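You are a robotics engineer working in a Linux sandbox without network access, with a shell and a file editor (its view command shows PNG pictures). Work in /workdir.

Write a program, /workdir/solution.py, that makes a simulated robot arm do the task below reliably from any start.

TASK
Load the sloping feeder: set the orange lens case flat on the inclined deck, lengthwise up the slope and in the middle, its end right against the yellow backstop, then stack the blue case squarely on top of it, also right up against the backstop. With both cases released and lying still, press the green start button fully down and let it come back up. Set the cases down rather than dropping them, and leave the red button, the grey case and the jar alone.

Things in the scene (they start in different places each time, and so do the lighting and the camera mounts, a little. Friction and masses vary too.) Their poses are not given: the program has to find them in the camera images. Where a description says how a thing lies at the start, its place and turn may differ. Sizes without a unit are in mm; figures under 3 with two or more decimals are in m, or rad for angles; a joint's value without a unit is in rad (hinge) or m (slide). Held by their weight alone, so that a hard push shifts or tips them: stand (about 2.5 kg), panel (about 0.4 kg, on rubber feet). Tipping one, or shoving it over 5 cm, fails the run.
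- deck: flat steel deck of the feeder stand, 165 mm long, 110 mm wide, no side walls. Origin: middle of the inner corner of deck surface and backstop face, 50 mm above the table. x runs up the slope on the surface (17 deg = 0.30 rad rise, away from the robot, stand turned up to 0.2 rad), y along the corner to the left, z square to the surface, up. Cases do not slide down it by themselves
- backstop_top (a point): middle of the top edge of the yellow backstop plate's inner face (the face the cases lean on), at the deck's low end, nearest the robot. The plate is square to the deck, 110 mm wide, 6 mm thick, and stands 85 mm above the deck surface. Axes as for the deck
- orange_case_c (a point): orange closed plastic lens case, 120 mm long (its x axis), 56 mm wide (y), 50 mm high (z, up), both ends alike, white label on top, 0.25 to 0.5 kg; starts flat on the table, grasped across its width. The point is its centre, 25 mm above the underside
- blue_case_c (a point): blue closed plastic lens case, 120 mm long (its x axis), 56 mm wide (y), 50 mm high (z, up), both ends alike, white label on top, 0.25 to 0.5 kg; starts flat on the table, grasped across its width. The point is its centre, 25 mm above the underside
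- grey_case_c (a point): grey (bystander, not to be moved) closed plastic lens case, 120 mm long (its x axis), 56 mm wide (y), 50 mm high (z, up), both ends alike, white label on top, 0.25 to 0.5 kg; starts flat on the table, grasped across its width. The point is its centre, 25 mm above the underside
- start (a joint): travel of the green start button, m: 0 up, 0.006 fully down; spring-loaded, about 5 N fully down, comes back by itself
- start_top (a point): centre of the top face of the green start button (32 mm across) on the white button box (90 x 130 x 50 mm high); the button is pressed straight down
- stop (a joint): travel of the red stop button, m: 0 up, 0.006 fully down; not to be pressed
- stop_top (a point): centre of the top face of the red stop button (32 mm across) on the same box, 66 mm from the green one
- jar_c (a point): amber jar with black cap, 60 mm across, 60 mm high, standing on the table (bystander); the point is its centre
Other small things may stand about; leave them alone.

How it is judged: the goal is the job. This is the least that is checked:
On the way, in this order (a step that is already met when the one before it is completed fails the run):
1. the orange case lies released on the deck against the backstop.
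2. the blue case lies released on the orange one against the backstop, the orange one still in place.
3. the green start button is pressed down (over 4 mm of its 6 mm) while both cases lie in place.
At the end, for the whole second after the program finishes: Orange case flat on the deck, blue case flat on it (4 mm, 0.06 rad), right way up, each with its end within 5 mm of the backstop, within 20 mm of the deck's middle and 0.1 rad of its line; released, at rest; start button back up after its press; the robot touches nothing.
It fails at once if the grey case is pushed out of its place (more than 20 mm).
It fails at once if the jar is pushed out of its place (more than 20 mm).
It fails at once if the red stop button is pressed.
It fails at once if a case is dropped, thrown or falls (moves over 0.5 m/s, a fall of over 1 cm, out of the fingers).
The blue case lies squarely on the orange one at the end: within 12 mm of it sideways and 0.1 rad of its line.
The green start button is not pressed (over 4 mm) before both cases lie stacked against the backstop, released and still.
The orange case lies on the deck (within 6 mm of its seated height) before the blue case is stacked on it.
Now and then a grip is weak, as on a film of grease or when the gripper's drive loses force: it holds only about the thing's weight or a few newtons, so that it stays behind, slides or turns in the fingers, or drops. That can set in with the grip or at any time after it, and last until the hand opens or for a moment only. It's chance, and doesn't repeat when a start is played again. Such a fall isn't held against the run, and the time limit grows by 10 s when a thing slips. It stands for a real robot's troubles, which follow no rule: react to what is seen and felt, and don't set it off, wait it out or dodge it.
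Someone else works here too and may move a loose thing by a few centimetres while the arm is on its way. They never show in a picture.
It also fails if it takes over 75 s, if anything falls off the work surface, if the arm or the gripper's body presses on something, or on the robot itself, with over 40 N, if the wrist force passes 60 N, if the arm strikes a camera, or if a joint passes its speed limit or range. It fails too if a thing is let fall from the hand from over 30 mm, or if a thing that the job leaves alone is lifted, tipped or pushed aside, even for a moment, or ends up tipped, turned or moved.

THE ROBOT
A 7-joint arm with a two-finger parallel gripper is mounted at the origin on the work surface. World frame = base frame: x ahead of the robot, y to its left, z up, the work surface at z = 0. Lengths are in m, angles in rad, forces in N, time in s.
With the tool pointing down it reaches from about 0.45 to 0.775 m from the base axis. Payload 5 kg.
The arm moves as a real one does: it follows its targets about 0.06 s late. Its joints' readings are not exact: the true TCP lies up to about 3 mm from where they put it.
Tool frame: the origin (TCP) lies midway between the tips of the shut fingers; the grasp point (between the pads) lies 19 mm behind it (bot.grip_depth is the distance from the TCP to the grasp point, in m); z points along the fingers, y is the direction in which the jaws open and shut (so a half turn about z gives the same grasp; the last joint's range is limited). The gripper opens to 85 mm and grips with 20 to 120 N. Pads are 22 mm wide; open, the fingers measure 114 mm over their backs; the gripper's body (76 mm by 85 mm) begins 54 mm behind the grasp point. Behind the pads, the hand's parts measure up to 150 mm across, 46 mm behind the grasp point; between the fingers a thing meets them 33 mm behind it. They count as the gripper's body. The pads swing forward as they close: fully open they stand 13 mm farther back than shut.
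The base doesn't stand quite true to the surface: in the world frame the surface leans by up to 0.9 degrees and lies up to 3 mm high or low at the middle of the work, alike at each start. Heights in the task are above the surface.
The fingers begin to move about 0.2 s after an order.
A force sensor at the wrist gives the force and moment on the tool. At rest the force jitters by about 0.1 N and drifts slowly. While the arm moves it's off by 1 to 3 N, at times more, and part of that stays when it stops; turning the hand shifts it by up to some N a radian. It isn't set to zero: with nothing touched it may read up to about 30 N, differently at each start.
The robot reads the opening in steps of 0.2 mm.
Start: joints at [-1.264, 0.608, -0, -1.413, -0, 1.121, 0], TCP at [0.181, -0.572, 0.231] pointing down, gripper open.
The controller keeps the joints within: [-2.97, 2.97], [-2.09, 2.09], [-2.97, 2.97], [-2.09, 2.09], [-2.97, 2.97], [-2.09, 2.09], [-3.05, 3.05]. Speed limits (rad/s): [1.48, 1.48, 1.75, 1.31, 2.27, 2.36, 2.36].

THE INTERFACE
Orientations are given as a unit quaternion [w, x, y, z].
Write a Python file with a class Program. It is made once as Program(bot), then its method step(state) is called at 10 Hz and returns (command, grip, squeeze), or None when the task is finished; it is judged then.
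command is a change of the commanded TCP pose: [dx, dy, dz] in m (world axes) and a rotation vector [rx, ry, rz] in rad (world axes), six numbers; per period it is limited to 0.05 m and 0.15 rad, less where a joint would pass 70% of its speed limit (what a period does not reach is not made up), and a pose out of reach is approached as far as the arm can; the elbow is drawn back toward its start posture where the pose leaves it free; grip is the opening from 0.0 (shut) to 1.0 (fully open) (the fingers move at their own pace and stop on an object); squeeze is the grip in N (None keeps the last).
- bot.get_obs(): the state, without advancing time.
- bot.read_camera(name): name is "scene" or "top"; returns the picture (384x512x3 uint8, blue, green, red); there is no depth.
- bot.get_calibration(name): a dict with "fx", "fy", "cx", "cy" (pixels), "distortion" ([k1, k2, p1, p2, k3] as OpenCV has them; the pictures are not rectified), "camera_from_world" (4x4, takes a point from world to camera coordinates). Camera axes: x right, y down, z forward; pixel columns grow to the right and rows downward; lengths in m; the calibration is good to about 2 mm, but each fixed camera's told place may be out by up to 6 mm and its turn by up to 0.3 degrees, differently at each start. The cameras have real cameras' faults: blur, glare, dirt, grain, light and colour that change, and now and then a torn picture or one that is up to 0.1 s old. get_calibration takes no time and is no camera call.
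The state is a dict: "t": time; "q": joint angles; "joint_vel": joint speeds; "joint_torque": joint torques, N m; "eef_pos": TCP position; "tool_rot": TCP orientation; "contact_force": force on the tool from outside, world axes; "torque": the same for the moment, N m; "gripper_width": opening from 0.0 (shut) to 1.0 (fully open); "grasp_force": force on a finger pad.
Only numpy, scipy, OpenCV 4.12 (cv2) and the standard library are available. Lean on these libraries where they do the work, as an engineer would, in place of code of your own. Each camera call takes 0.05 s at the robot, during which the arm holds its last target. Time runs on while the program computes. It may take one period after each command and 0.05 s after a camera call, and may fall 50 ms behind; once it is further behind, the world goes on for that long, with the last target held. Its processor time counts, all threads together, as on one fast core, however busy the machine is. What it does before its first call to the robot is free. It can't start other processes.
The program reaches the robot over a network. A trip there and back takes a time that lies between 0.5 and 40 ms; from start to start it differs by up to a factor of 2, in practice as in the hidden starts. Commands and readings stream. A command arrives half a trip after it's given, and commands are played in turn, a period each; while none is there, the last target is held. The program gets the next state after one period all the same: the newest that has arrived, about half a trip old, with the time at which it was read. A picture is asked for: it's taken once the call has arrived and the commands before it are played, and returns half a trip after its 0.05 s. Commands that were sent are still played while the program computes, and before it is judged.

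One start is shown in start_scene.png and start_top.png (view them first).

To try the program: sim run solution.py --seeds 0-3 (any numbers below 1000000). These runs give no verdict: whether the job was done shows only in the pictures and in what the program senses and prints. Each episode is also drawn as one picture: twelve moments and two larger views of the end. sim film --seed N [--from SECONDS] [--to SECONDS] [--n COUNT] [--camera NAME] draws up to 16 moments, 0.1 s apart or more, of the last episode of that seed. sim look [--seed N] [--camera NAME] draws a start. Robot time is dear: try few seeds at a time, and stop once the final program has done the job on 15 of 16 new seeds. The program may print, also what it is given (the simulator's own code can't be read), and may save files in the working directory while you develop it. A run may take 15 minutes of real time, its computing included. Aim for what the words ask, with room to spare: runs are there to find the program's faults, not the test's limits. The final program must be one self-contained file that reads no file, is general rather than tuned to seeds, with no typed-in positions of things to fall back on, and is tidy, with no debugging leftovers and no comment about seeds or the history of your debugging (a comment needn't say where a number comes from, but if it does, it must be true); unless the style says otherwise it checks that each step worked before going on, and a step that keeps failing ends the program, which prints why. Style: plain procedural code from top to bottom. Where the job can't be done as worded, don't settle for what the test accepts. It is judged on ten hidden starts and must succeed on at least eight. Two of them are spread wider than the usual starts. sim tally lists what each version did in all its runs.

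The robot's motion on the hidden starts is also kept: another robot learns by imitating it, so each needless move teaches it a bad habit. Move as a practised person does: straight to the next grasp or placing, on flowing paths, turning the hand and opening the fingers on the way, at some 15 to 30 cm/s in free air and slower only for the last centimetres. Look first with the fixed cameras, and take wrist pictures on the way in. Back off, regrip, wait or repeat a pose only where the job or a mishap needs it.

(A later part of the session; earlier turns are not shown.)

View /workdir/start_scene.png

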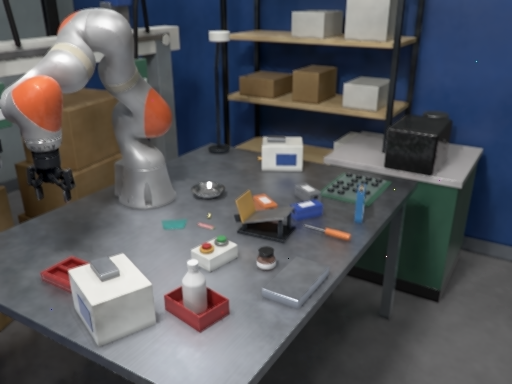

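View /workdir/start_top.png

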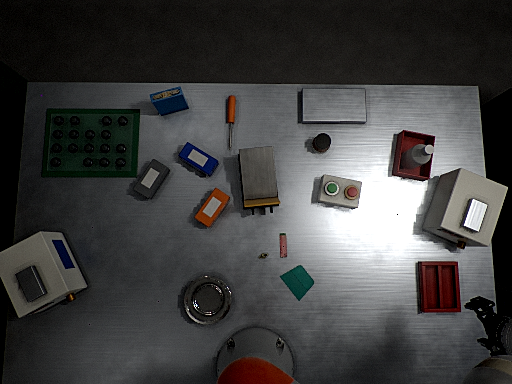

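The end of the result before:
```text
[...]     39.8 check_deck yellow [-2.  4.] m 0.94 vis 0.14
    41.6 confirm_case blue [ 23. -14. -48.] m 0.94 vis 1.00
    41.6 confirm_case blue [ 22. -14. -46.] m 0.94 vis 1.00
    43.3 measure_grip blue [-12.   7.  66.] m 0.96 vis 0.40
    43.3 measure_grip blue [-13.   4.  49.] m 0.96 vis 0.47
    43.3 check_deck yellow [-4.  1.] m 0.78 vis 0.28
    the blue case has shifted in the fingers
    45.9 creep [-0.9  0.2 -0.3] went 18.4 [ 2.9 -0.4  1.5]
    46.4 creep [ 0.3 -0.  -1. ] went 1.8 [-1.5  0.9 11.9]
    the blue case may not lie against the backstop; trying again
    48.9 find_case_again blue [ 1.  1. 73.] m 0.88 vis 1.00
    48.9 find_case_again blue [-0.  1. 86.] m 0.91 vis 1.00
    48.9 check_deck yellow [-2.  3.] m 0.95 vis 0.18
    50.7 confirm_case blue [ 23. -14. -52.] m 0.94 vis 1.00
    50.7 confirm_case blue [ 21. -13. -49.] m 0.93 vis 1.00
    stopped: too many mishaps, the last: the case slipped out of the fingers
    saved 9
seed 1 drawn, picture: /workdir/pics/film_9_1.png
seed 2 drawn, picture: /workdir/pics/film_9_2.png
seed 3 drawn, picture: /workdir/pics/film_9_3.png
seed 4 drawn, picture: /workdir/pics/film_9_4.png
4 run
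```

```bash
cd /workdir; python3 show.py 9 all; python3 -c "
import cv2;i=cv2.imread('v0.png');cv2.imwrite('v1.png',i[:315*5])"; python3 show.py 8 all; python3 tr.py 9 4 11 | cut -c1-140; python3 tr.py 9 50.5 53;  python3 tr.py 6 7.5 10
```

View /workdir/v1.png

View /workdir/v0.png

```text
4.10 [515.8  44.5  70.5] next [515.7  44.5  54.1] F [ 0.6 -0.2  0.2] M [ 1.1 -0.5 -7.6] w 85.0/85 g 0.0
4.20 [515.9  44.6  61.1] next [515.7  44.5  39.9] F [ 1.1 -0.6  0.3] M [ 0.9 -3.5 -8.7] w 85.0/85 g 0.0
4.30 [515.8  44.6  47.7] next [515.7  44.5  26.1] F [ 1.1 -0.5 -1.4] M [ 0.1 -2.8 -8. ] w 85.0/85 g 0.0
4.40 [515.7  44.5  33.6] next [515.7  44.5  16.8] F [0.2 0.  0.2] M [ 1.9 -0.2 -8.5] w 85.0/0 g 0.0
4.50 [515.6  44.5  21.7] next [515.7  44.5  13.7] F [ 0.8  0.1 -0.7] M [ 1.2 -1.  -9.8] w 85.0/0 g 0.0
4.60 [515.5  44.5  15.2] next [515.7  44.5  13.7] F [ 0.3  0.3 -0.7] M [ 1.4  0.1 -9.3] w 85.0/0 g 0.0
4.70 [515.6  44.6  13.5] next [515.7  44.5  13.7] F [ 0.7 -0.1 -0.2] M [ 1.3 -1.5 -8.6] w 74.1/0 g 0.0
4.80 [515.8  44.7  13.7] next [515.7  44.5  13.7] F [1.7 1.2 2. ] M [ 35.1 -26.1  -7.8] w 60.0/0 g 0.9
4.90 [515.9  44.6  13.8] next [515.7  44.5  18.5] F [0.8 0.3 6. ] M [11.1 -1.6 -8. ] w 55.4/0 g 32.1
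5.00 [515.5  44.5  15.7] next [515.7  44.5  27.7] F [ 0.4  0.3 -5.5] M [ 0.  -0.9 -9.7] w 55.4/0 g 33.1
5.10 [515.4  44.5  22.5] next [515.7  44.5  45.1] F [ 0.8  0.9 -5.6] M [ 1.8 -2.4 -9.4] w 55.4/0 g 33.1
5.20 [515.4  44.5  35.3] next [515.7  44.5  69.5] F [ 0.6 -0.2 -6.3] M [ 0.5 -2.8 -8.9] w 55.4/0 g 33.1
5.30 [515.4  44.5  55.9] next [515.7  44.5  99.1] F [ 0.7  0.6 -5.5] M [ 2.4 -4.8 -8.3] w 55.4/0 g 33.1
5.40 [515.6  44.5  82.8] next [515.7  44.5 126. ] F [ 0.5  0.  -5.7] M [ 1.8 -5.7 -9.2] w 55.4/0 g 33.1
5.50 [515.8  44.5 111.4] next [517.   42.3 146.1] F [ 0.9 -0.1 -4.7] M [-0.1 -4.8 -8.5] w 55.4/0 g 33.0
5.60 [516.5  43.6 135.3] next [523.4  31.1 161.9] F [ 1.2  0.9 -4. ] M [ 3.8 -3.8 -8.5] w 55.4/0 g 33.0
5.70 [520.   37.4 153.3] next [534.   10.5 173.1] F [ 1.2  0.5 -3.2] M [ 9.2  1.1 -8.2] w 55.4/0 g 33.0
5.80 [528.4  22.1 167. ] next [545.9 -15.9 179.6] F [ 1.2  1.  -3. ] M [ 12.9   4.6 -10.2] w 55.4/0 g 33.1
5.90 [539.7  -1.2 176. ] next [556.6 -43.6 182.6] F [-0.1  0.1 -4.2] M [11.8  9.5 -8.9] w 55.4/0 g 33.1
6.00 [551.  -28.3 180.9] next [565.8 -72.  183.6] F [ 0.6 -0.9 -4.6] M [ 10.   16.5 -11.9] w 55.4/0 g 33.1
6.10 [560.9 -56.4 183. ] next [ 573.4 -101.   183.5] F [ 0.6  1.  -4.2] M [ 10.5  24.3 -10.7] w 55.4/0 g 33.1
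6.20 [569.3 -85.1 183.4] next [ 579.4 -130.4  182.8] F [ 1.3  1.6 -4. ] M [ 11.9  29.2 -12.7] w 55.4/0 g 33.1
6.30 [ 576.2 -114.3  183. ] next [ 583.8 -159.8  181.1] F [ 0.  -0.2 -4.2] M [ 12.9  34.7 -13.2] w 55.4/0 g 33.1
6.40 [ 581.5 -143.7  181.8] next [ 586.3 -185.3  178.5] F [ 2.  -0.3 -4.4] M [ 13.2  40.2 -14. ] w 55.4/0 g 33.1
6.50 [ 584.9 -171.5  179.7] next [ 587.5 -204.6  174.8] F [ 0.6  0.5 -4.9] M [  8.1  48.3 -15.3] w 55.4/0 g 33.1
6.60 [ 586.7 -194.3  176.6] next [ 587.9 -217.2  169.9] F [ 0.8 -0.2 -4.7] M [  7.   54.8 -16.8] w 55.4/0 g 33.1
6.70 [ 587.4 -210.6  172.3] next [ 588.  -221.9  162.2] F [ 0.9 -1.2 -4.9] M [  6.9  58.9 -17.7] w 55.4/0 g 33.1
6.80 [ 587.6 -219.8  166.2] next [ 588.  -221.9  147.4] F [ 0.1 -0.1 -4.8] M [  5.1  62.6 -17.1] w 55.4/0 g 33.1
6.90 [ 587.9 -222.2  155.3] next [ 588.  -221.9  130.2] F [ 1.6 -0.  -3.5] M [  7.1  58.1 -16.3] w 55.4/0 g 33.1
7.00 [ 587.9 -222.   139.4] next [ 588.  -221.9  119.8] F [ 1.4 -0.2 -3.9] M [ 14.   61.9 -16.6] w 55.4/0 g 33.1
7.10 [ 587.6 -221.8  125. ] next [ 588.  -221.9  116.2] F [ 0.2 -0.2 -5.6] M [ 14.9  66.6 -15.6] w 55.4/0 g 33.1
7.20 [ 587.5 -221.7  117.7] next [ 590.1 -222.3  114.4] F [ 0.7 -0.1 -5.4] M [ 13.9  64.6 -15.3] w 55.4/0 g 33.1
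7.42 [ 588.7 -222.   115.2] next [ 595.4 -223.2  109.8] F [ 0.5  0.2 -4.3] M [ 13.1  62.  -17. ] w 55.4/0 g 33.1
7.53 [ 592.3 -222.7  112.2] next [ 600.9 -224.1  105.1] F [ 0.4 -0.1 -4.1] M [ 13.4  64.5 -16.7] w 55.4/0 g 33.1
7.62 [ 597.7 -223.5  107.4] next [ 603.7 -224.6  102.7] F [ 0.9  0.2 -4.4] M [ 11.3  60.5 -16.4] w 55.4/0 g 33.1
7.72 [ 601.9 -224.2  103.7] next [ 602.8 -224.4  102.4] F [ 1.2  0.1 -4.8] M [ 14.5  57.5 -15.7] w 55.4/0 g 33.1
7.83 [ 603.1 -224.4  102.2] next [ 602.  -224.3  102.2] F [ 1.7 -0.1 -5.1] M [ 12.   56.1 -16.7] w 55.4/0 g 33.1
7.92 [ 602.2 -224.3  102. ] next [ 601.1 -224.1  101.9] F [ 1.1  0.5 -4.8] M [ 13.7  57.8 -14.8] w 55.4/0 g 33.1
8.03 [ 601.3 -224.1  101.8] next [ 600.3 -224.   101.6] F [ 0.9  0.4 -4.5] M [ 13.   58.6 -15.8] w 55.4/0 g 33.1
8.12 [ 600.5 -224.   101.5] next [ 599.4 -223.8  101.4] F [ 1.   0.  -4.7] M [ 12.8  57.8 -16.8] w 55.4/0 g 33.1
8.22 [ 599.6 -223.8  101.3] next [ 598.6 -223.7  101.1] F [ 1.2  0.6 -4.6] M [ 14.9  57.3 -15. ] w 55.4/0 g 33.1
8.32 [ 598.8 -223.7  101. ] next [ 597.7 -223.6  100.8] F [ 0.8  0.6 -4.5] M [ 12.9  59.4 -16.8] w 55.4/0 g 33.1
8.43 [ 597.9 -223.6  100.7] next [ 596.9 -223.4  100.6] F [ 0.5  0.4 -4.6] M [ 14.   58.7 -16.9] w 55.4/0 g 33.1
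8.53 [ 597.1 -223.4  100.5] next [ 596.  -223.3  100.3] F [ 0.7  0.1 -5. ] M [ 13.6  58.6 -16.1] w 55.4/0 g 33.1
8.62 [ 596.2 -223.3  100.2] next [ 595.2 -223.1  100. ] F [ 0.9 -0.2 -4.8] M [ 12.1  57.7 -15.2] w 55.4/0 g 33.1
8.72 [ 595.4 -223.1  100. ] next [ 594.3 -223.    99.8] F [ 0.9 -0.1 -4.6] M [ 11.1  57.8 -15.4] w 55.4/0 g 33.1
8.82 [ 594.6 -223.    99.7] next [ 593.5 -222.8   99.5] F [ 0.9 -0.4 -4.8] M [ 11.1  58.2 -15.7] w 55.4/0 g 33.1
8.93 [ 593.7 -222.8   99.4] next [ 592.6 -222.7   99.2] F [ 0.8 -0.3 -4.3] M [ 10.8  59.  -16.2] w 55.4/0 g 33.1
9.03 [ 592.9 -222.7   99.2] next [ 591.8 -222.5   99. ] F [ 0.7 -0.1 -4.6] M [ 12.1  59.3 -16.2] w 55.4/0 g 33.1
9.12 [ 592.  -222.5   98.9] next [ 590.9 -222.4   98.7] F [ 0.9 -0.4 -4.2] M [ 11.7  57.6 -15.3] w 55.4/0 g 33.1
9.22 [ 591.2 -222.4   98.6] next [ 590.1 -222.3   98.4] F [ 1.1 -0.3 -3.9] M [ 12.1  58.9 -16.8] w 55.4/0 g 33.1
9.32 [ 590.3 -222.2   98.4] next [ 589.2 -222.1   98.2] F [ 0.7 -0.2 -4. ] M [ 12.5  59.6 -15.8] w 55.4/0 g 33.1
9.43 [ 589.5 -222.1   98.1] next [ 588.4 -222.    97.9] F [ 0.7  0.2 -4.2] M [ 13.1  59.3 -16.6] w 55.4/0 g 33.1
9.53 [ 588.6 -222.    97.8] next [ 587.5 -221.8   97.6] F [ 1.  -0.3 -4.2] M [ 12.   59.6 -17.7] w 55.4/0 g 33.1
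9.62 [ 587.8 -221.8   97.6] next [ 586.7 -221.7   97.4] F [ 1.  -0.3 -4.1] M [ 10.8  58.8 -16.2] w 55.4/0 g 33.1
9.72 [ 586.9 -221.7   97.3] next [ 585.9 -221.5   97.1] F [ 0.9 -0.1 -4.6] M [ 11.1  58.2 -15.9] w 55.4/0 g 33.1
9.82 [ 586.1 -221.5   97. ] next [ 585.  -221.4   96.8] F [ 1.2 -0.6 -4.6] M [ 12.3  58.1 -15.5] w 55.4/0 g 33.1
9.93 [ 585.2 -221.4   96.8] next [ 584.2 -221.3   96.6] F [ 1.  -0.1 -4.4] M [ 11.2  58.1 -15.9] w 55.4/0 g 33.1
10.03 [ 584.4 -221.2   96.5] next [ 583.3 -221.1   96.3] F [ 0.6 -0.3 -4.4] M [ 11.4  59.4 -15.6] w 55.4/0 g 33.1
10.12 [ 583.5 -221.1   96.2] next [ 582.5 -221.    96. ] F [ 0.7  0.  -4.5] M [ 11.4  58.7 -15.5] w 55.4/0 g 33.1
10.22 [ 582.7 -221.    96. ] next [ 581.6 -220.8   95.8] F [ 0.9  0.3 -4.5] M [ 12.   59.7 -16.2] w 55.4/0 g 33.1
10.32 [ 581.8 -220.8   95.7] next [ 580.8 -220.7   95.5] F [ 0.6 -0.2 -4.7] M [ 11.9  60.1 -16.3] w 55.4/0 g 33.1
10.43 [ 581.  -220.7   95.4] next [ 580.9 -220.7   94.9] F [ 0.5 -0.1 -4.6] M [ 12.   59.9 -16. ] w 55.4/0 g 33.1
10.53 [ 580.6 -220.6   95. ] next [ 581.1 -220.7   94.4] F [ 0.3 -0.1 -4.3] M [ 11.1  60.5 -15.4] w 55.4/0 g 33.1
10.62 [ 580.8 -220.6   94.5] next [ 581.3 -220.8   93.8] F [ 0.5 -0.1 -4.4] M [ 14.5  59.4 -16.6] w 55.4/0 g 33.1
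10.72 [ 581.  -220.7   93.9] next [ 581.5 -220.8   93.2] F [ 0.2 -0.2 -4.7] M [ 12.6  60.9 -15.6] w 55.4/0 g 33.1
10.82 [ 581.1 -220.7   93.3] next [ 581.6 -220.8   92.6] F [ 0.5 -0.2 -4.7] M [ 12.8  58.7 -16.1] w 55.4/0 g 33.1
10.93 [ 581.3 -220.7   92.8] next [ 581.8 -220.9   92.1] F [ 0.5  0.2 -4.6] M [ 13.4  60.7 -15.6] w 55.4/0 g 33.1
50.52 [ 542.9 -225.1  202. ] next [ 542.7 -225.1  188.4] F [ 1.3 -0.2  0.7] M [  6.8  34.2 -15.7] w 85.0/85 g 0.0
50.62 [ 542.8 -225.1  192.5] next [ 544.7 -225.5  181.8] F [ 1.2  0.5 -0.8] M [  9.2  33.3 -16.2] w 85.0/85 g 0.0
50.78 [ 543.7 -225.3  185.4] next [ 548.4 -226.1  169.7] F [ 0.7 -0.3  0.6] M [  7.7  34.4 -16.6] w 85.0/85 g 0.0
50.88 [ 546.6 -225.9  176.5] next [ 552.6 -226.8  156.2] F [1.2 0.2 0. ] M [  9.   33.2 -15.1] w 85.0/85 g 0.0
50.98 [ 550.4 -226.5  163.6] next [ 556.6 -227.5  142.9] F [ 0.8  0.3 -0.5] M [  8.1  34.5 -16.7] w 85.0/85 g 0.0
51.08 [ 554.4 -227.1  150.2] next [ 559.3 -228.   134.1] F [ 0.5 -0.7  0.4] M [  9.7  34.3 -15.5] w 85.0/0 g 0.0
51.18 [ 557.7 -227.7  138.8] next [ 560.2 -228.1  131.1] F [ 1.4  0.4 -0.5] M [  7.8  32.9 -15.6] w 85.0/0 g 0.0
51.28 [ 559.6 -227.9  132.6] next [ 560.2 -228.1  131.1] F [ 0.5  0.5 -0.4] M [  8.3  34.9 -14.4] w 85.0/0 g 0.0
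51.38 [ 560.1 -228.   131. ] next [ 560.2 -228.1  131.1] F [0.8 0.2 0.4] M [  8.1  35.5 -15.9] w 74.1/0 g 0.0
51.48 [ 560.3 -227.9  131.1] next [ 560.2 -228.1  131.1] F [0.  2.1 1.8] M [40.8 29.3 -3.4] w 60.0/0 g 0.8
51.58 [ 560.3 -228.   131.3] next [ 560.2 -228.1  134.5] F [-2.5  2.   7.7] M [36.  52.7 -5.5] w 55.4/0 g 31.0
51.68 [ 560.  -228.   132.5] next [ 560.2 -228.1  144.5] F [ 1.5 -0.2 -3. ] M [ -1.1  28.2 -12.2] w 55.4/0 g 32.4
51.78 [ 559.9 -228.   138.7] next [ 564.  -227.   157.9] F [ 1.1 -0.8 -3. ] M [  1.5  48.3 -17.6] w 55.2/0 g 32.2
51.88 [ 561.7 -227.6  150.3] next [ 569.4 -225.4  167.9] F [ 0.1 -0.2 -2. ] M [  2.4  55.3 -18.7] w 54.9/0 g 32.1
51.98 [ 566.4 -226.4  162.4] next [ 572.3 -224.5  171.6] F [ 0.5 -0.1 -2.3] M [  3.3  56.7 -18.7] w 54.2/0 g 31.9
52.08 [ 570.9 -225.1  169.8] next [ 572.3 -224.5  171.6] F [1.6 0.1 0.7] M [  8.5  30.1 -15.9] w 41.3/0 g 0.0
7.51 [ 579.7 -144.   117.7] next [ 579.  -144.3  113.1] F [-0.3  0.7 -2.7] M [-11.2  58.7 -16. ] w 55.4/0 g 32.4
7.67 [ 579.6 -144.2  114.8] next [ 576.7 -144.7  106.4] F [ 0.7  0.6 -1.8] M [ -9.7  52.3 -15.4] w 55.4/0 g 32.4
7.78 [ 578.1 -144.4  110.6] next [ 574.3 -145.2   99.5] F [ 0.6  0.8 -0.9] M [-10.3  50.8 -15.6] w 55.4/0 g 32.4
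7.88 [ 575.7 -144.9  103.7] next [ 571.9 -145.6   92.6] F [ 0.3  1.2 -2.6] M [-11.3  56.  -15.5] w 55.4/0 g 32.4
7.97 [ 573.3 -145.3   96.8] next [ 570.7 -145.8   88.9] F [ 0.7  1.1 -1.7] M [ -9.8  55.4 -15.6] w 55.4/0 g 32.4
8.07 [ 571.3 -145.7   91.1] next [ 569.8 -146.    88.6] F [-0.5  1.6 -2.2] M [-11.7  56.9 -14.5] w 55.4/0 g 32.4
8.18 [ 570.1 -145.9   88.6] next [ 569.  -146.2   88.4] F [ 0.2  1.3 -2.3] M [-10.7  56.  -15.3] w 55.4/0 g 32.4
8.28 [ 569.4 -146.    88.4] next [ 568.1 -146.3   88.1] F [-0.1  1.2 -2.1] M [-10.3  54.9 -15.3] w 55.4/0 g 32.4
8.38 [ 568.5 -146.2   88.2] next [ 567.3 -146.5   87.9] F [ 0.   0.9 -1.7] M [-11.4  54.1 -17. ] w 55.4/0 g 32.4
8.47 [ 567.7 -146.4   87.9] next [ 566.5 -146.6   87.6] F [ 0.2  1.1 -2.4] M [-11.2  56.1 -14.8] w 55.4/0 g 32.4
8.57 [ 566.9 -146.5   87.7] next [ 565.6 -146.8   87.3] F [ 0.2  1.  -2.4] M [ -9.9  56.3 -15.8] w 55.4/0 g 32.4
8.68 [ 566.  -146.7   87.4] next [ 564.8 -146.9   87.1] F [-0.   1.  -2.3] M [-10.3  55.7 -15. ] w 55.4/0 g 32.4
8.78 [ 565.2 -146.8   87.1] next [ 563.9 -147.1   86.8] F [ 0.1  1.2 -2.4] M [-10.7  56.  -14.6] w 55.4/0 g 32.4
8.88 [ 564.3 -147.    86.9] next [ 563.1 -147.3   86.5] F [-0.   1.  -1.9] M [-10.7  55.5 -15.7] w 55.4/0 g 32.4
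8.97 [ 563.5 -147.1   86.6] next [ 562.2 -147.4   86.3] F [-0.5  1.1 -2.4] M [-11.   54.4 -14.6] w 55.4/0 g 31.7
9.07 [ 562.8 -147.3   86.4] next [ 561.4 -147.6   86. ] F [ 0.8  1.  -1.7] M [ -8.   37.1 -13.6] w 55.4/0 g 23.2
9.18 [ 562.2 -147.5   86.2] next [ 562.3 -147.4   86.3] F [ 5.3  2.  -1. ] M [ 15.  -41.8 -12.3] w 55.4/0 g 26.9
9.28 [ 561.9 -147.5   86.2] next [ 562.5 -147.4   85.7] F [ 0.4  1.  -2. ] M [-11.9  47.  -13.7] w 55.4/0 g 27.0
9.38 [ 562.3 -147.4   86. ] next [ 562.7 -147.3   85.1] F [-0.1  0.6 -1.6] M [-11.5  56.1 -16.8] w 55.4/0 g 27.0
9.47 [ 562.7 -147.4   85.8] next [ 562.4 -147.4   85.9] F [-9.2  2.4 23.4] M [-13.1  74.8   1.3] w 55.4/0 g 30.2
9.57 [ 562.9 -147.4   85.9] next [ 562.4 -147.4   85.9] F [0.4 0.8 4.7] M [-28.6  22.1 -18.6] w 55.4/85 g 27.7
9.68 [ 562.6 -147.4   86. ] next [ 562.4 -147.4   85.9] F [ 2.4  1.3 -1.7] M [-11.1  12.2  -8.9] w 55.4/85 g 26.9
9.78 [ 562.6 -147.4   86. ] next [ 562.4 -147.4   85.9] F [ 2.4  1.  -1.1] M [-16.8   5.5 -10.2] w 55.4/85 g 26.9
9.88 [ 562.4 -147.4   85.9] next [ 562.4 -147.4   89.5] F [0.1 1.2 0.6] M [ -8.2  41.5 -15. ] w 65.9/85 g 0.0
```

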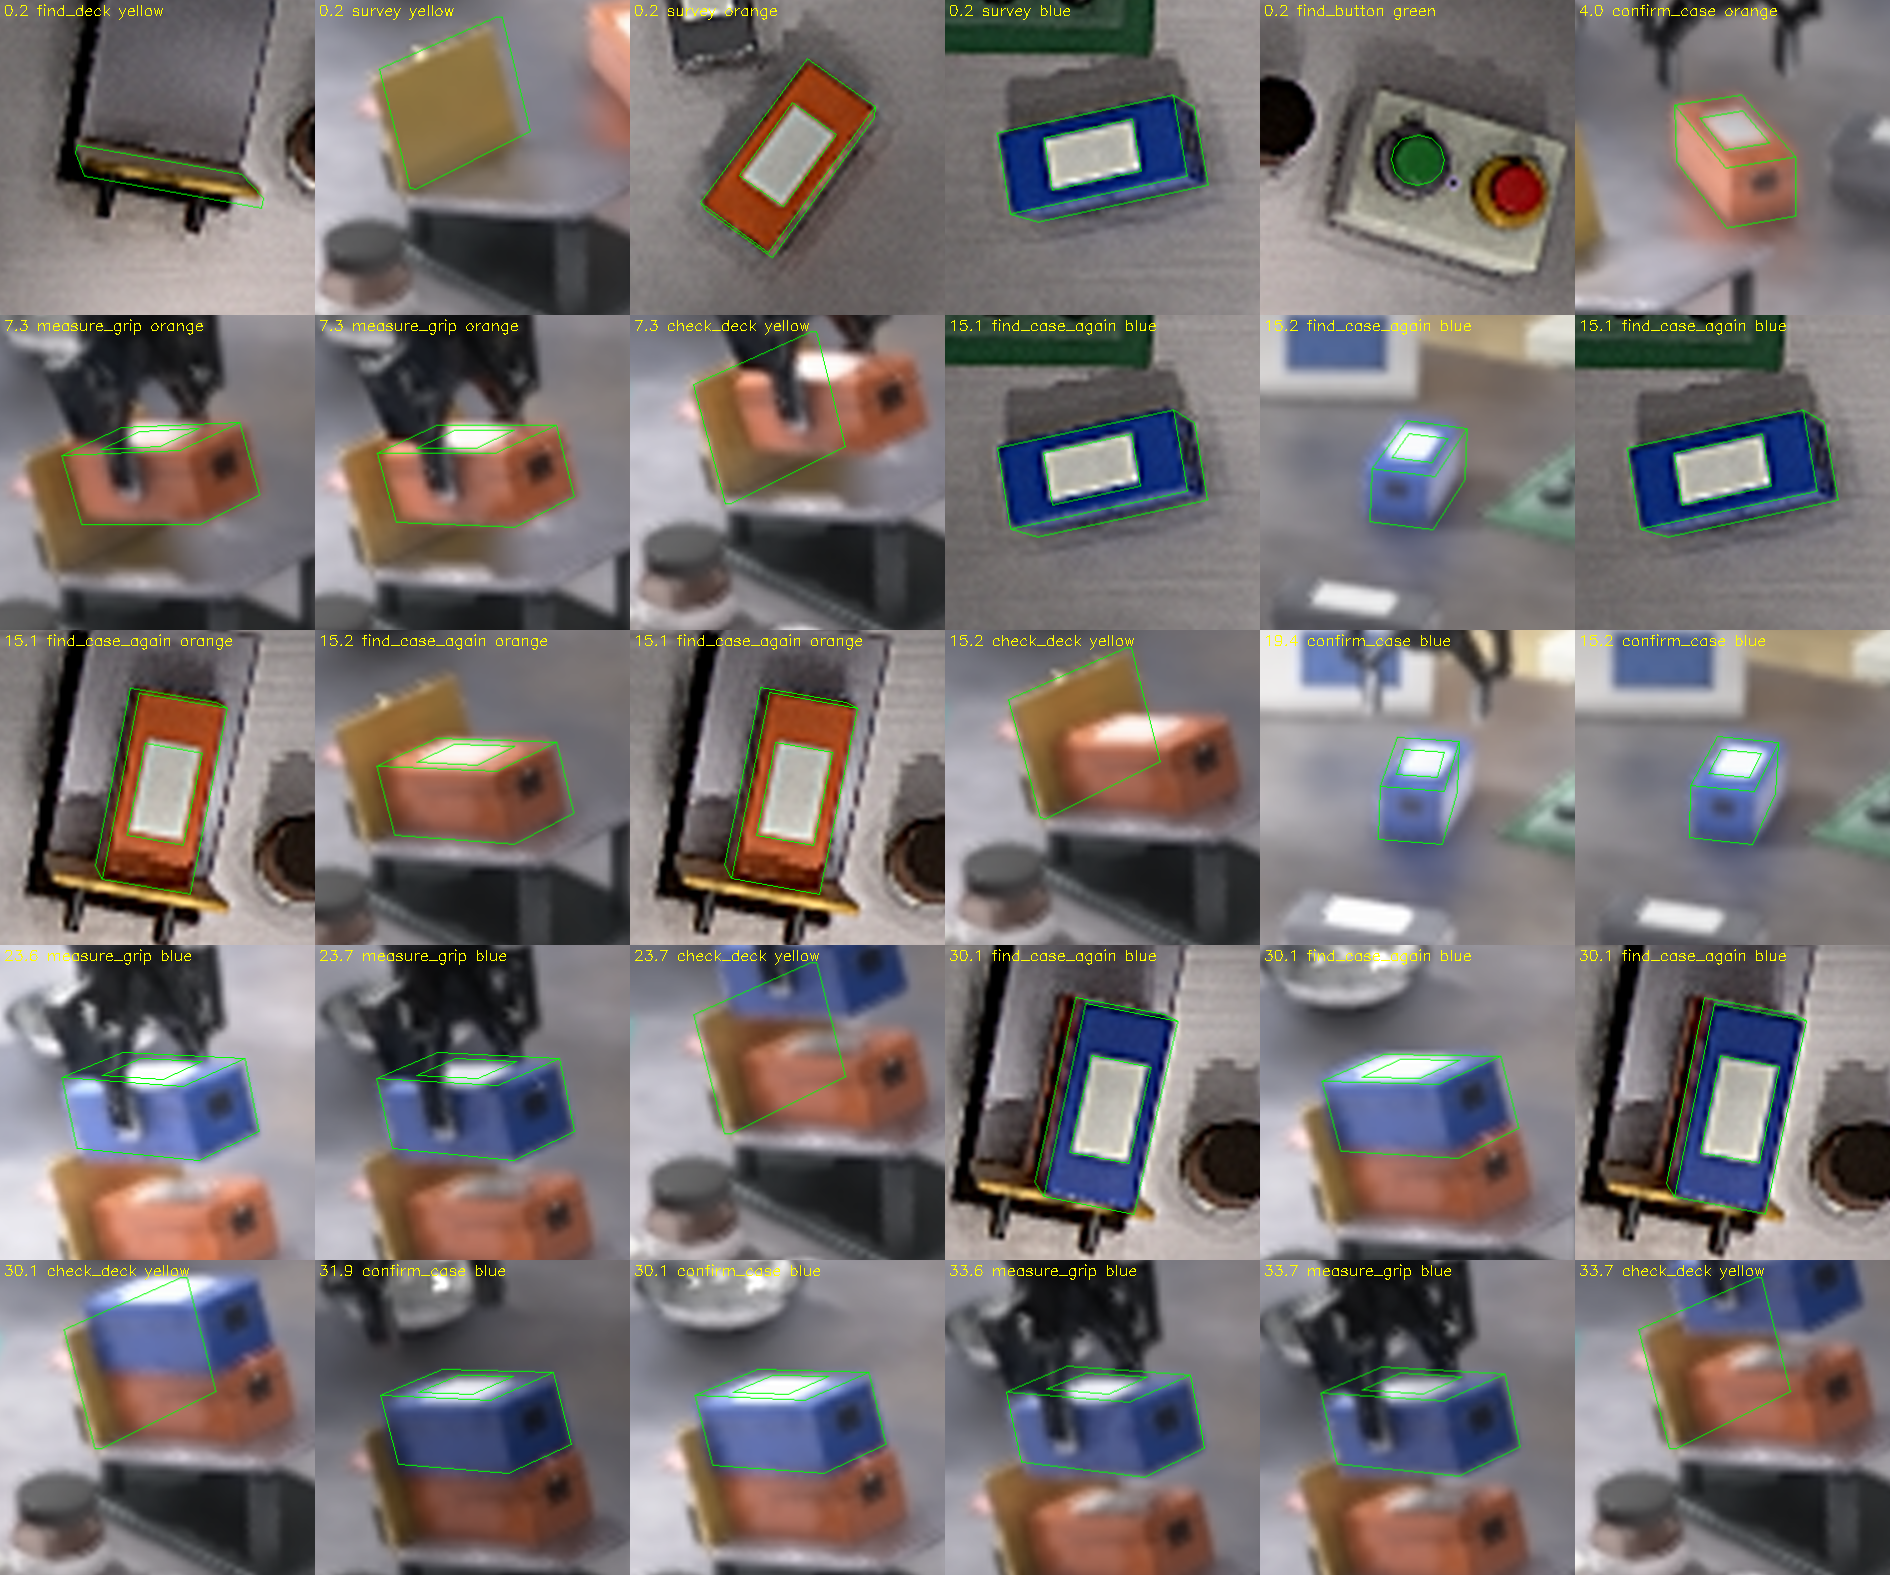

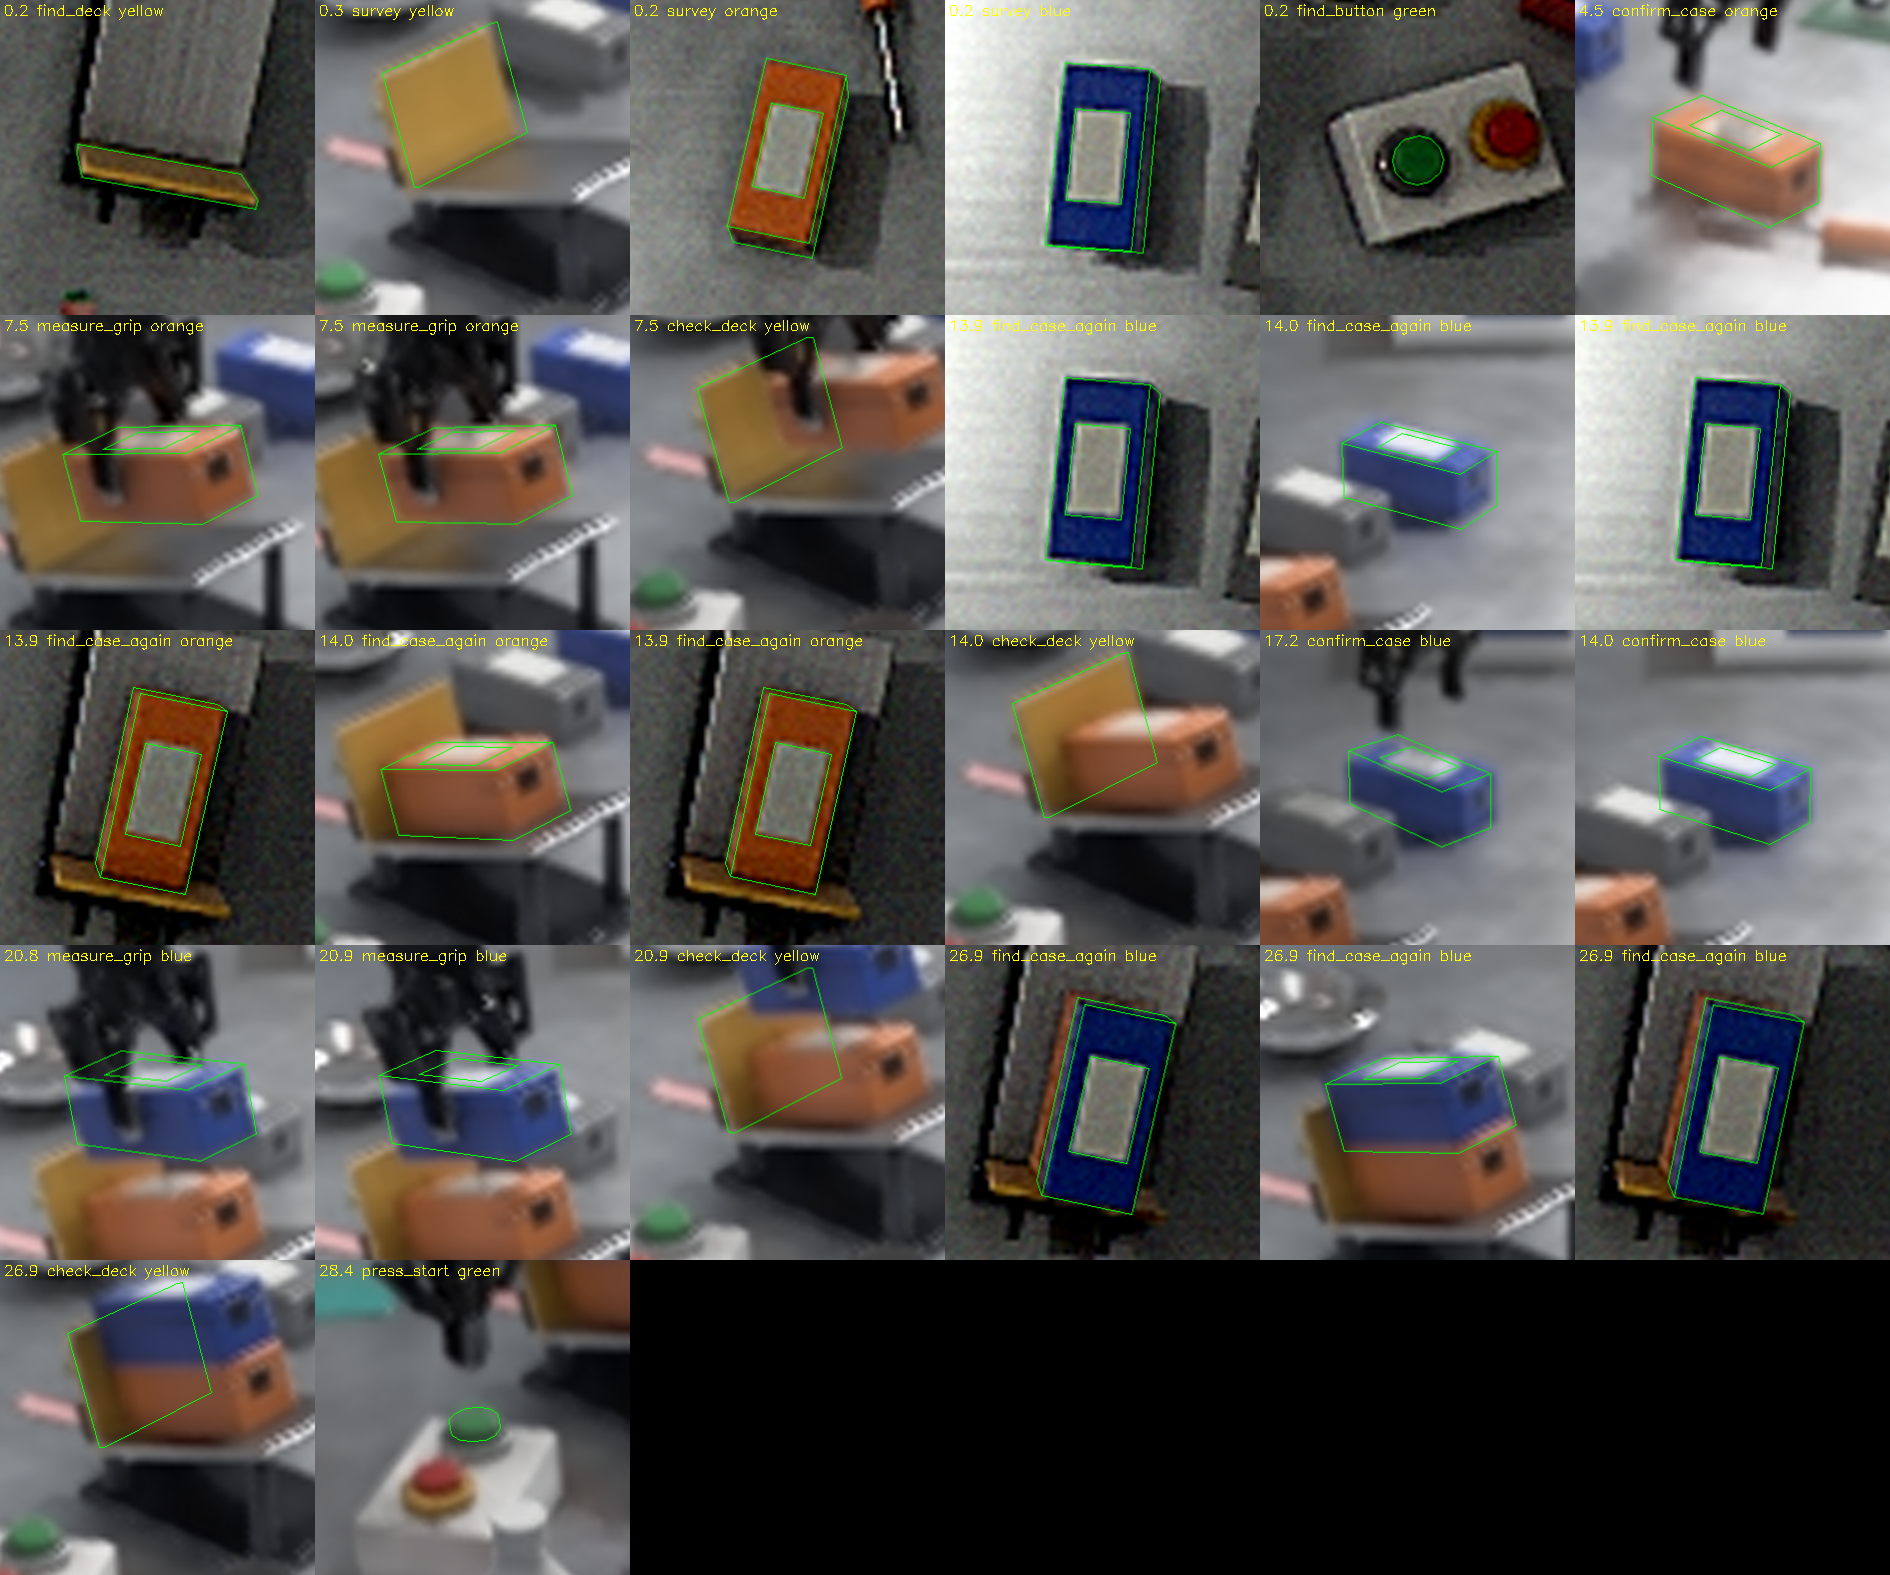

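```bash
cd /workdir; sim tally; python3 tr.py 6 4.5 7.6 | cut -c1-150; python3 tr.py 5 9.8 10.3;python3 tr.py 9 32.6 33.6; python3 tr.py 8 3.0 4.6; python3 tr.py 7 3.3 5.2; cat > t4.py <<'E'
from show import *
print(D['world']['orange'][:3,3])
for who,idx,col,T,r in D['fits']:
    if who=='find_case_again' and len(idx)==1: print(col,(np.linalg.inv(D['world']['deck'])@T)[:3,3].round(4),heading(T),heading(D['world']['deck']),heading(D['world'][col]))
E
for i in 7 8 9; do python3 t4.py $i; done
```

```text
version 1, cap.py: 2 runs, on seeds 0-1; peak wrist force 0 N, highest fall 0 mm, largest shift of a thing to be left alone 0 mm
version 2, probe.py: 1 runs, on seeds 0; peak wrist force 57 N, highest fall 0 mm, largest shift of a thing to be left alone 0 mm
version 3, dev.py: 2 runs, on seeds 0-1; peak wrist force 25 N, highest fall 0 mm, largest shift of a thing to be left alone 0 mm
version 4, dev.py: 4 runs, on seeds 1-4; peak wrist force 31 N, highest fall 0 mm, largest shift of a thing to be left alone 4 mm
The program as it stands hasn't run.
4.51 [463.1  71.8  22.2] next [463.3  71.8  13.3] F [ 0.2  0.4 -0.2] M [-0.1  2.1 -0.5] w 85.0/0 g 0.0
4.61 [463.1  71.8  15.2] next [463.3  71.8  13.3] F [ 0.2  0.1 -0.2] M [-1.8  2.2 -1.5] w 85.0/0 g 0.0
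4.71 [463.1  71.8  13.2] next [463.3  71.8  13.3] F [ 0.1  0.  -0.3] M [-0.9  2.  -0.6] w 75.1/0 g 0.0
4.81 [463.2  71.8  13.3] next [463.3  71.8  13.3] F [0.  0.4 0.3] M [-0.4  1.3 -1.8] w 61.2/0 g 0.0
4.91 [463.3  71.8  13.4] next [463.3  71.8  17.6] F [-0.4  0.1  4.4] M [-0.5  1.3 -0.7] w 55.4/0 g 31.9
5.01 [463.1  71.8  14.9] next [463.3  71.8  26.5] F [-0.3  0.1 -2.8] M [ 0.6  3.3 -0.8] w 55.4/0 g 32.5
5.11 [463.   71.8  20.8] next [463.3  71.8  42.7] F [ 0.3  0.4 -3. ] M [ 1.   1.  -2.2] w 55.4/0 g 32.5
5.21 [463.   71.8  32.4] next [463.3  71.8  65.5] F [ 0.5  0.5 -3.8] M [-0.6  0.3  0.6] w 55.4/0 g 32.5
5.31 [463.1  71.8  51.1] next [463.3  71.8  92.6] F [-0.3  0.4 -3.4] M [ 0.1  0.5 -1.5] w 55.4/0 g 32.5
5.41 [463.2  71.8  75.5] next [463.4  71.7 114.4] F [-0.5 -0.4 -4.4] M [ 0.7 -0.1 -1.9] w 55.4/0 g 32.5
5.51 [463.5  71.8 100.8] next [468.   66.8 129.5] F [ 0.5  0.3 -1.6] M [ 0.3  0.3 -0.1] w 55.4/0 g 32.4
5.61 [465.3  70.  120.1] next [478.   55.5 140.1] F [-0.1  1.6 -2.2] M [ 6.2  5.6 -0.3] w 55.4/0 g 32.4
5.71 [471.9  62.8 133.5] next [489.8  41.1 146.4] F [-0.8  0.8 -3.8] M [ 8.9  9.7 -2.2] w 55.4/0 g 32.4
5.81 [482.5  50.3 142.4] next [501.2  26.  149.9] F [-0.6  0.6 -2.5] M [ 7.3 12.5 -4. ] w 55.4/0 g 32.4
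5.91 [494.1  35.6 147.7] next [512.1  10.2 151.9] F [-0.6  1.9 -2.8] M [ 6.8 13.5 -4.9] w 55.4/0 g 32.4
6.01 [505.3  20.2 150.6] next [522.4  -6.2 153. ] F [ 0.   0.8 -1.8] M [ 7.3 18.1 -6.5] w 55.4/0 g 32.4
6.11 [516.    4.2 152.3] next [532.2 -23.1 153.3] F [ 0.   2.1 -2.4] M [  5.9  24.1 -10.1] w 55.4/0 g 32.4
6.21 [526.1 -12.4 153. ] next [540.9 -39.6 153.2] F [ 0.   1.4 -1.6] M [ 6.5 27.7 -8.8] w 55.4/0 g 32.4
6.31 [535.4 -29.2 153.2] next [548.4 -55.1 153.1] F [ 0.6  0.6 -2.9] M [ 4.9 32.8 -9.8] w 55.4/0 g 32.4
6.41 [543.6 -45.4 153.1] next [554.7 -69.6 152.7] F [ 0.9  1.6 -1.5] M [  3.6  35.7 -12.1] w 55.4/0 g 32.4
6.51 [550.7 -60.5 152.8] next [560.4 -83.4 152.3] F [ 0.7  0.3 -2.5] M [  1.1  38.3 -10.8] w 55.4/0 g 32.4
6.61 [556.8 -74.7 152.4] next [565.2 -96.4 151.6] F [-0.1  1.  -3.3] M [ -0.7  41.2 -12. ] w 55.4/0 g 32.4
6.71 [562.1 -88.2 151.9] next [ 569.5 -108.8  150.8] F [-1.2 -0.8 -0.9] M [ -1.3  44.7 -13.3] w 55.4/0 g 32.4
6.81 [ 566.8 -101.   151.2] next [ 573.4 -120.8  149.6] F [ 0.1  1.6 -3.5] M [ -2.   46.3 -12.9] w 55.4/0 g 32.4
6.91 [ 570.9 -113.3  150.2] next [ 576.8 -132.3  147.8] F [-0.6  0.9 -3. ] M [ -5.4  49.6 -14.3] w 55.4/0 g 32.4
7.01 [ 574.6 -125.1  148.8] next [ 579.1 -140.8  145.4] F [-0.6  0.8 -2.7] M [ -5.9  52.7 -15.3] w 55.4/0 g 32.4
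7.11 [ 577.5 -135.6  146.8] next [ 580.  -144.1  140.7] F [-0.3  1.9 -1.8] M [-12.7  53.  -16.8] w 55.4/0 g 32.4
7.21 [ 579.3 -142.4  143.5] next [ 580.  -144.1  129. ] F [-0.4 -0.1 -2.4] M [-16.4  53.6 -18.4] w 55.4/0 g 32.4
7.31 [ 580.  -144.4  136.3] next [ 580.  -144.1  119.2] F [-0.4  0.  -1. ] M [-13.7  51.1 -16.1] w 55.4/0 g 32.4
7.41 [ 579.8 -144.2  125.2] next [ 580.  -144.1  115.9] F [-0.3  0.5 -2.3] M [ -9.6  55.5 -13.9] w 55.4/0 g 32.4
7.51 [ 579.7 -144.   117.7] next [ 579.  -144.3  113.1] F [-0.3  0.7 -2.7] M [-11.2  58.7 -16. ] w 55.4/0 g 32.4
9.83 [ 557.1 -142.4   81.3] next [ 557.5 -142.3   80.5] F [ 0.1  1.  -2. ] M [-11.4  57.  -14.6] w 55.2/0 g 37.6
9.93 [ 557.3 -142.3   80.8] next [ 557.7 -142.3   79.9] F [-0.   1.2 -2.2] M [-11.5  56.4 -15.3] w 55.2/0 g 37.6
10.03 [ 557.5 -142.3   80.2] next [ 557.9 -142.3   79.3] F [ 0.   0.9 -2.3] M [-12.1  56.6 -15.8] w 55.2/0 g 37.6
10.13 [ 557.7 -142.3   79.8] next [ 557.6 -142.3   80.1] F [-8.4  2.  17.4] M [-10.4  78.1  -7.7] w 55.4/0 g 40.1
10.23 [ 557.9 -142.3   79.9] next [ 557.6 -142.3   80.1] F [0.5 0.5 1.3] M [-18.4  28.3 -16.6] w 55.2/85 g 37.9
32.63 [ 560.3 -228.   131. ] next [ 560.4 -228.1  131.1] F [ 0.7  0.2 -0.3] M [  8.8  35.4 -15.9] w 74.1/0 g 0.0
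32.73 [ 560.4 -227.9  131.1] next [ 560.4 -228.1  131.1] F [0.3 2.3 1.8] M [44.6 29.  -3.6] w 60.0/0 g 0.8
32.83 [ 560.4 -228.   131.3] next [ 560.4 -228.1  134.5] F [-2.5  2.   7.8] M [33.7 53.2 -4.4] w 55.4/0 g 31.0
32.93 [ 560.2 -228.   132.5] next [ 560.4 -228.1  144.5] F [ 0.1 -0.7 -4.4] M [ 12.3  60.5 -15.9] w 55.4/0 g 32.6
33.03 [ 560.  -228.   138.7] next [ 564.1 -227.   157.9] F [ 0.6 -0.4 -4.8] M [ 12.   59.  -15.8] w 55.4/0 g 32.6
33.13 [ 561.7 -227.6  150.3] next [ 569.4 -225.4  167.9] F [ 1.2  0.4 -4.8] M [ 12.1  60.7 -17.5] w 55.4/0 g 32.6
33.23 [ 566.5 -226.3  162.4] next [ 572.3 -224.5  171.6] F [ 0.8 -0.8 -3. ] M [ 10.1  55.9 -16. ] w 55.4/0 g 32.6
33.33 [ 570.8 -225.   169.6] next [ 572.6 -224.4  167.3] F [ 1.2 -0.1 -2.6] M [ 12.   53.4 -16.9] w 55.4/0 g 32.6
33.43 [ 572.6 -224.4  169.8] next [ 572.6 -224.4  164. ] F [ 1.3 -0.  -3. ] M [ 12.4  53.1 -15.5] w 55.4/0 g 32.6
33.53 [ 572.4 -224.3  165.6] next [ 573.5 -224.6  161.3] F [ 0.4  0.2 -3.5] M [ 12.9  58.  -15.3] w 55.4/0 g 32.6
3.05 [ 639.4 -194.2  143.4] next [ 656.4 -149.2  136.7] F [ 0.3 -1.6  0.3] M [ 8.2 -2.2 -2.4] w 85.0/85 g 0.0
3.15 [ 650.3 -166.7  139.3] next [ 665.4 -121.1  132.5] F [ 1.  -0.8  0.9] M [ 8.4 -1.9 -2.5] w 85.0/85 g 0.0
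3.25 [ 659.9 -138.7  135.2] next [673.1 -92.5 128.3] F [-0.4 -0.6  0. ] M [ 9.6 -1.8 -0.8] w 85.0/85 g 0.0
3.35 [ 668.4 -110.4  131. ] next [679.5 -63.7 124.1] F [ 1.3 -1.3  0.9] M [ 9.3 -1.9 -0.8] w 85.0/85 g 0.0
3.45 [675.6 -81.8 126.8] next [684.6 -34.7 119.8] F [-0.   0.9  0.3] M [10.8 -2.  -2.2] w 85.0/85 g 0.0
3.55 [681.6 -52.9 122.5] next [688.5  -5.4 115.4] F [1.1 0.4 0.1] M [10.8 -2.  -2.7] w 85.0/85 g 0.0
3.65 [686.3 -23.7 118.1] next [691.2  23.9 110.8] F [ 0.4 -1.3 -0.2] M [10.6 -1.  -3.4] w 85.0/85 g 0.0
3.75 [689.7   5.6 113.7] next [692.5  51.3 106.3] F [-0.3  0.2  0.8] M [11.9  0.1 -3.6] w 85.0/85 g 0.0
3.85 [691.8  34.2 109.1] next [692.7  73.3 102.5] F [-0.3  0.2  1.8] M [13.6 -0.4 -3.1] w 85.0/85 g 0.0
3.95 [692.6  59.8 104.9] next [692.5  89.2  99.2] F [0.9 1.1 0.3] M [16.7  0.4 -2.8] w 85.0/85 g 0.0
4.05 [692.6  79.6 101.2] next [692.2  98.5  96.7] F [ 1.7 -0.  -0.9] M [17.4  0.  -3.5] w 85.0/85 g 0.0
4.15 [692.3  93.   98.2] next [692.1 101.1  92.3] F [-0.9  0.9 -0.1] M [17.5  1.  -5.2] w 85.0/85 g 0.0
4.25 [692.1  99.8  95.1] next [692.1 101.1  81.6] F [0.3 1.1 0.3] M [18.1  1.3 -4.5] w 85.0/85 g 0.0
4.35 [692.3 101.4  88.5] next [692.1 101.1  74.1] F [-0.1  0.6  0.7] M [13.6  3.  -3.8] w 85.0/85 g 0.0
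4.45 [692.  101.2  78.7] next [692.1 101.1  67.2] F [ 0.1  0.8 -0.4] M [12.6  2.8 -3.7] w 85.0/85 g 0.0
3.36 [646.8 -84.2 146.5] next [654.6 -36.7 140.8] F [ 0.  -1.8 -1.1] M [-5.1 -8.3 -1.4] w 85.0/85 g 0.0
3.46 [652.1 -55.1 143. ] next [657.8  -7.2 137.3] F [-0.7 -0.1 -0.7] M [-4.  -9.   0.4] w 85.0/85 g 0.0
3.56 [655.9 -25.6 139.5] next [659.7  22.4 133.8] F [-0.8  0.4  0. ] M [-3.9 -9.  -0.2] w 85.0/85 g 0.0
3.66 [658.7   3.9 136. ] next [659.9  52.1 130.2] F [ 0.4 -0.6 -0.4] M [-4.4 -9.1 -1.3] w 85.0/85 g 0.0
3.76 [659.9  33.5 132.5] next [659.   81.7 126.7] F [ 0.2 -0.1 -0.3] M [ -4.5 -10.3   0.8] w 85.0/85 g 0.0
3.86 [659.7  63.2 128.9] next [656.8 111.2 123. ] F [-0.3  0.6 -1.3] M [-1.3 -9.  -0.5] w 85.0/85 g 0.0
3.96 [658.3  92.8 125.3] next [653.3 140.7 119.4] F [ 0.1 -0.6  0.3] M [ -3.6 -10.   -2.1] w 85.0/85 g 0.0
4.06 [655.6 122.3 121.7] next [648.4 169.9 115.6] F [ 0.6 -1.7  0.7] M [-4.5 -9.8 -0.2] w 85.0/85 g 0.0
4.16 [651.6 151.6 118. ] next [642.3 198.8 111.8] F [ 1.5  0.  -0.7] M [ -4.2 -10.1  -0. ] w 85.0/85 g 0.0
4.26 [646.3 180.8 114.2] next [634.9 227.5 107.9] F [ 0.9 -0.6 -0.5] M [ -5.5 -11.1  -1.4] w 85.0/85 g 0.0
4.36 [639.7 209.6 110.3] next [626.8 254.3 103.9] F [ 0.4 -1.9 -0.6] M [ -5.9 -11.9  -1.9] w 85.0/85 g 0.0
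4.46 [632.  237.7 106.4] next [619.4 275.5 100.4] F [-0.7 -0.   0.2] M [-3.4 -9.9 -2.1] w 85.0/85 g 0.0
4.56 [624.  262.5 102.6] next [613.7 290.7  97.5] F [-0.5  1.2 -0.9] M [ -0.  -10.   -0.7] w 85.0/85 g 0.0
4.66 [617.1 281.5  99.3] next [610.1 299.6  95.2] F [-0.1  0.7 -0.2] M [-1.2 -9.3 -1.6] w 85.0/85 g 0.0
4.76 [612.2 294.4  96.6] next [609.1 302.1  90.9] F [-0.9  1.1 -1.1] M [ 0.3 -8.7 -2.1] w 85.0/85 g 0.0
4.86 [609.6 300.9  93.7] next [609.1 302.1  80.3] F [-0.5  1.2 -0.3] M [ 0.8 -9.  -2. ] w 85.0/85 g 0.0
4.96 [609.2 302.3  87.2] next [609.1 302.1  72.8] F [-0.5  0.4  0.1] M [ -2.1 -10.   -1.5] w 85.0/85 g 0.0
5.06 [609.  302.1  77.4] next [609.1 302.1  76.3] F [ 0.3 -0.4 -0.8] M [ -6.5 -11.5  -1.5] w 85.0/85 g 0.0
[0.61112694 0.30111162 0.0236784 ]
orange [ 0.1439  0.4259 -0.0724] 2.715114786173327 0.029470170366794377 2.7043669480815815
[0.6942808  0.10072099 0.024987  ]
blue [-0.118   0.3666  0.0081] -0.06394464979392558 -0.16537267395334432 -0.05721837569541412
orange [ 0.0611 -0.0025  0.025 ] 2.959198117476921 -0.16537267395334432 2.950297218308057
blue [ 0.061  -0.0049  0.075 ] 2.9703588755511623 -0.16537267395334432 -0.05721837569541412
[0.51570824 0.04454546 0.0246582 ]
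blue [-0.0979  0.6184  0.0008] 1.7985247547935046 -0.16843183713657275 1.7986102896031957
orange [ 0.0625 -0.0051  0.025 ] 2.9695576364167975 -0.16843183713657275 2.526843570005929
blue [ 0.0644 -0.0107  0.075 ] 2.967246079965067 -0.16843183713657275 1.7986102896031957
blue [ 0.0641 -0.011   0.075 ] 2.9693530589211474 -0.16843183713657275 1.7986102896031957
blue [ 0.0642 -0.0108  0.075 ] 2.9659192699922747 -0.16843183713657275 1.7986102896031957
```

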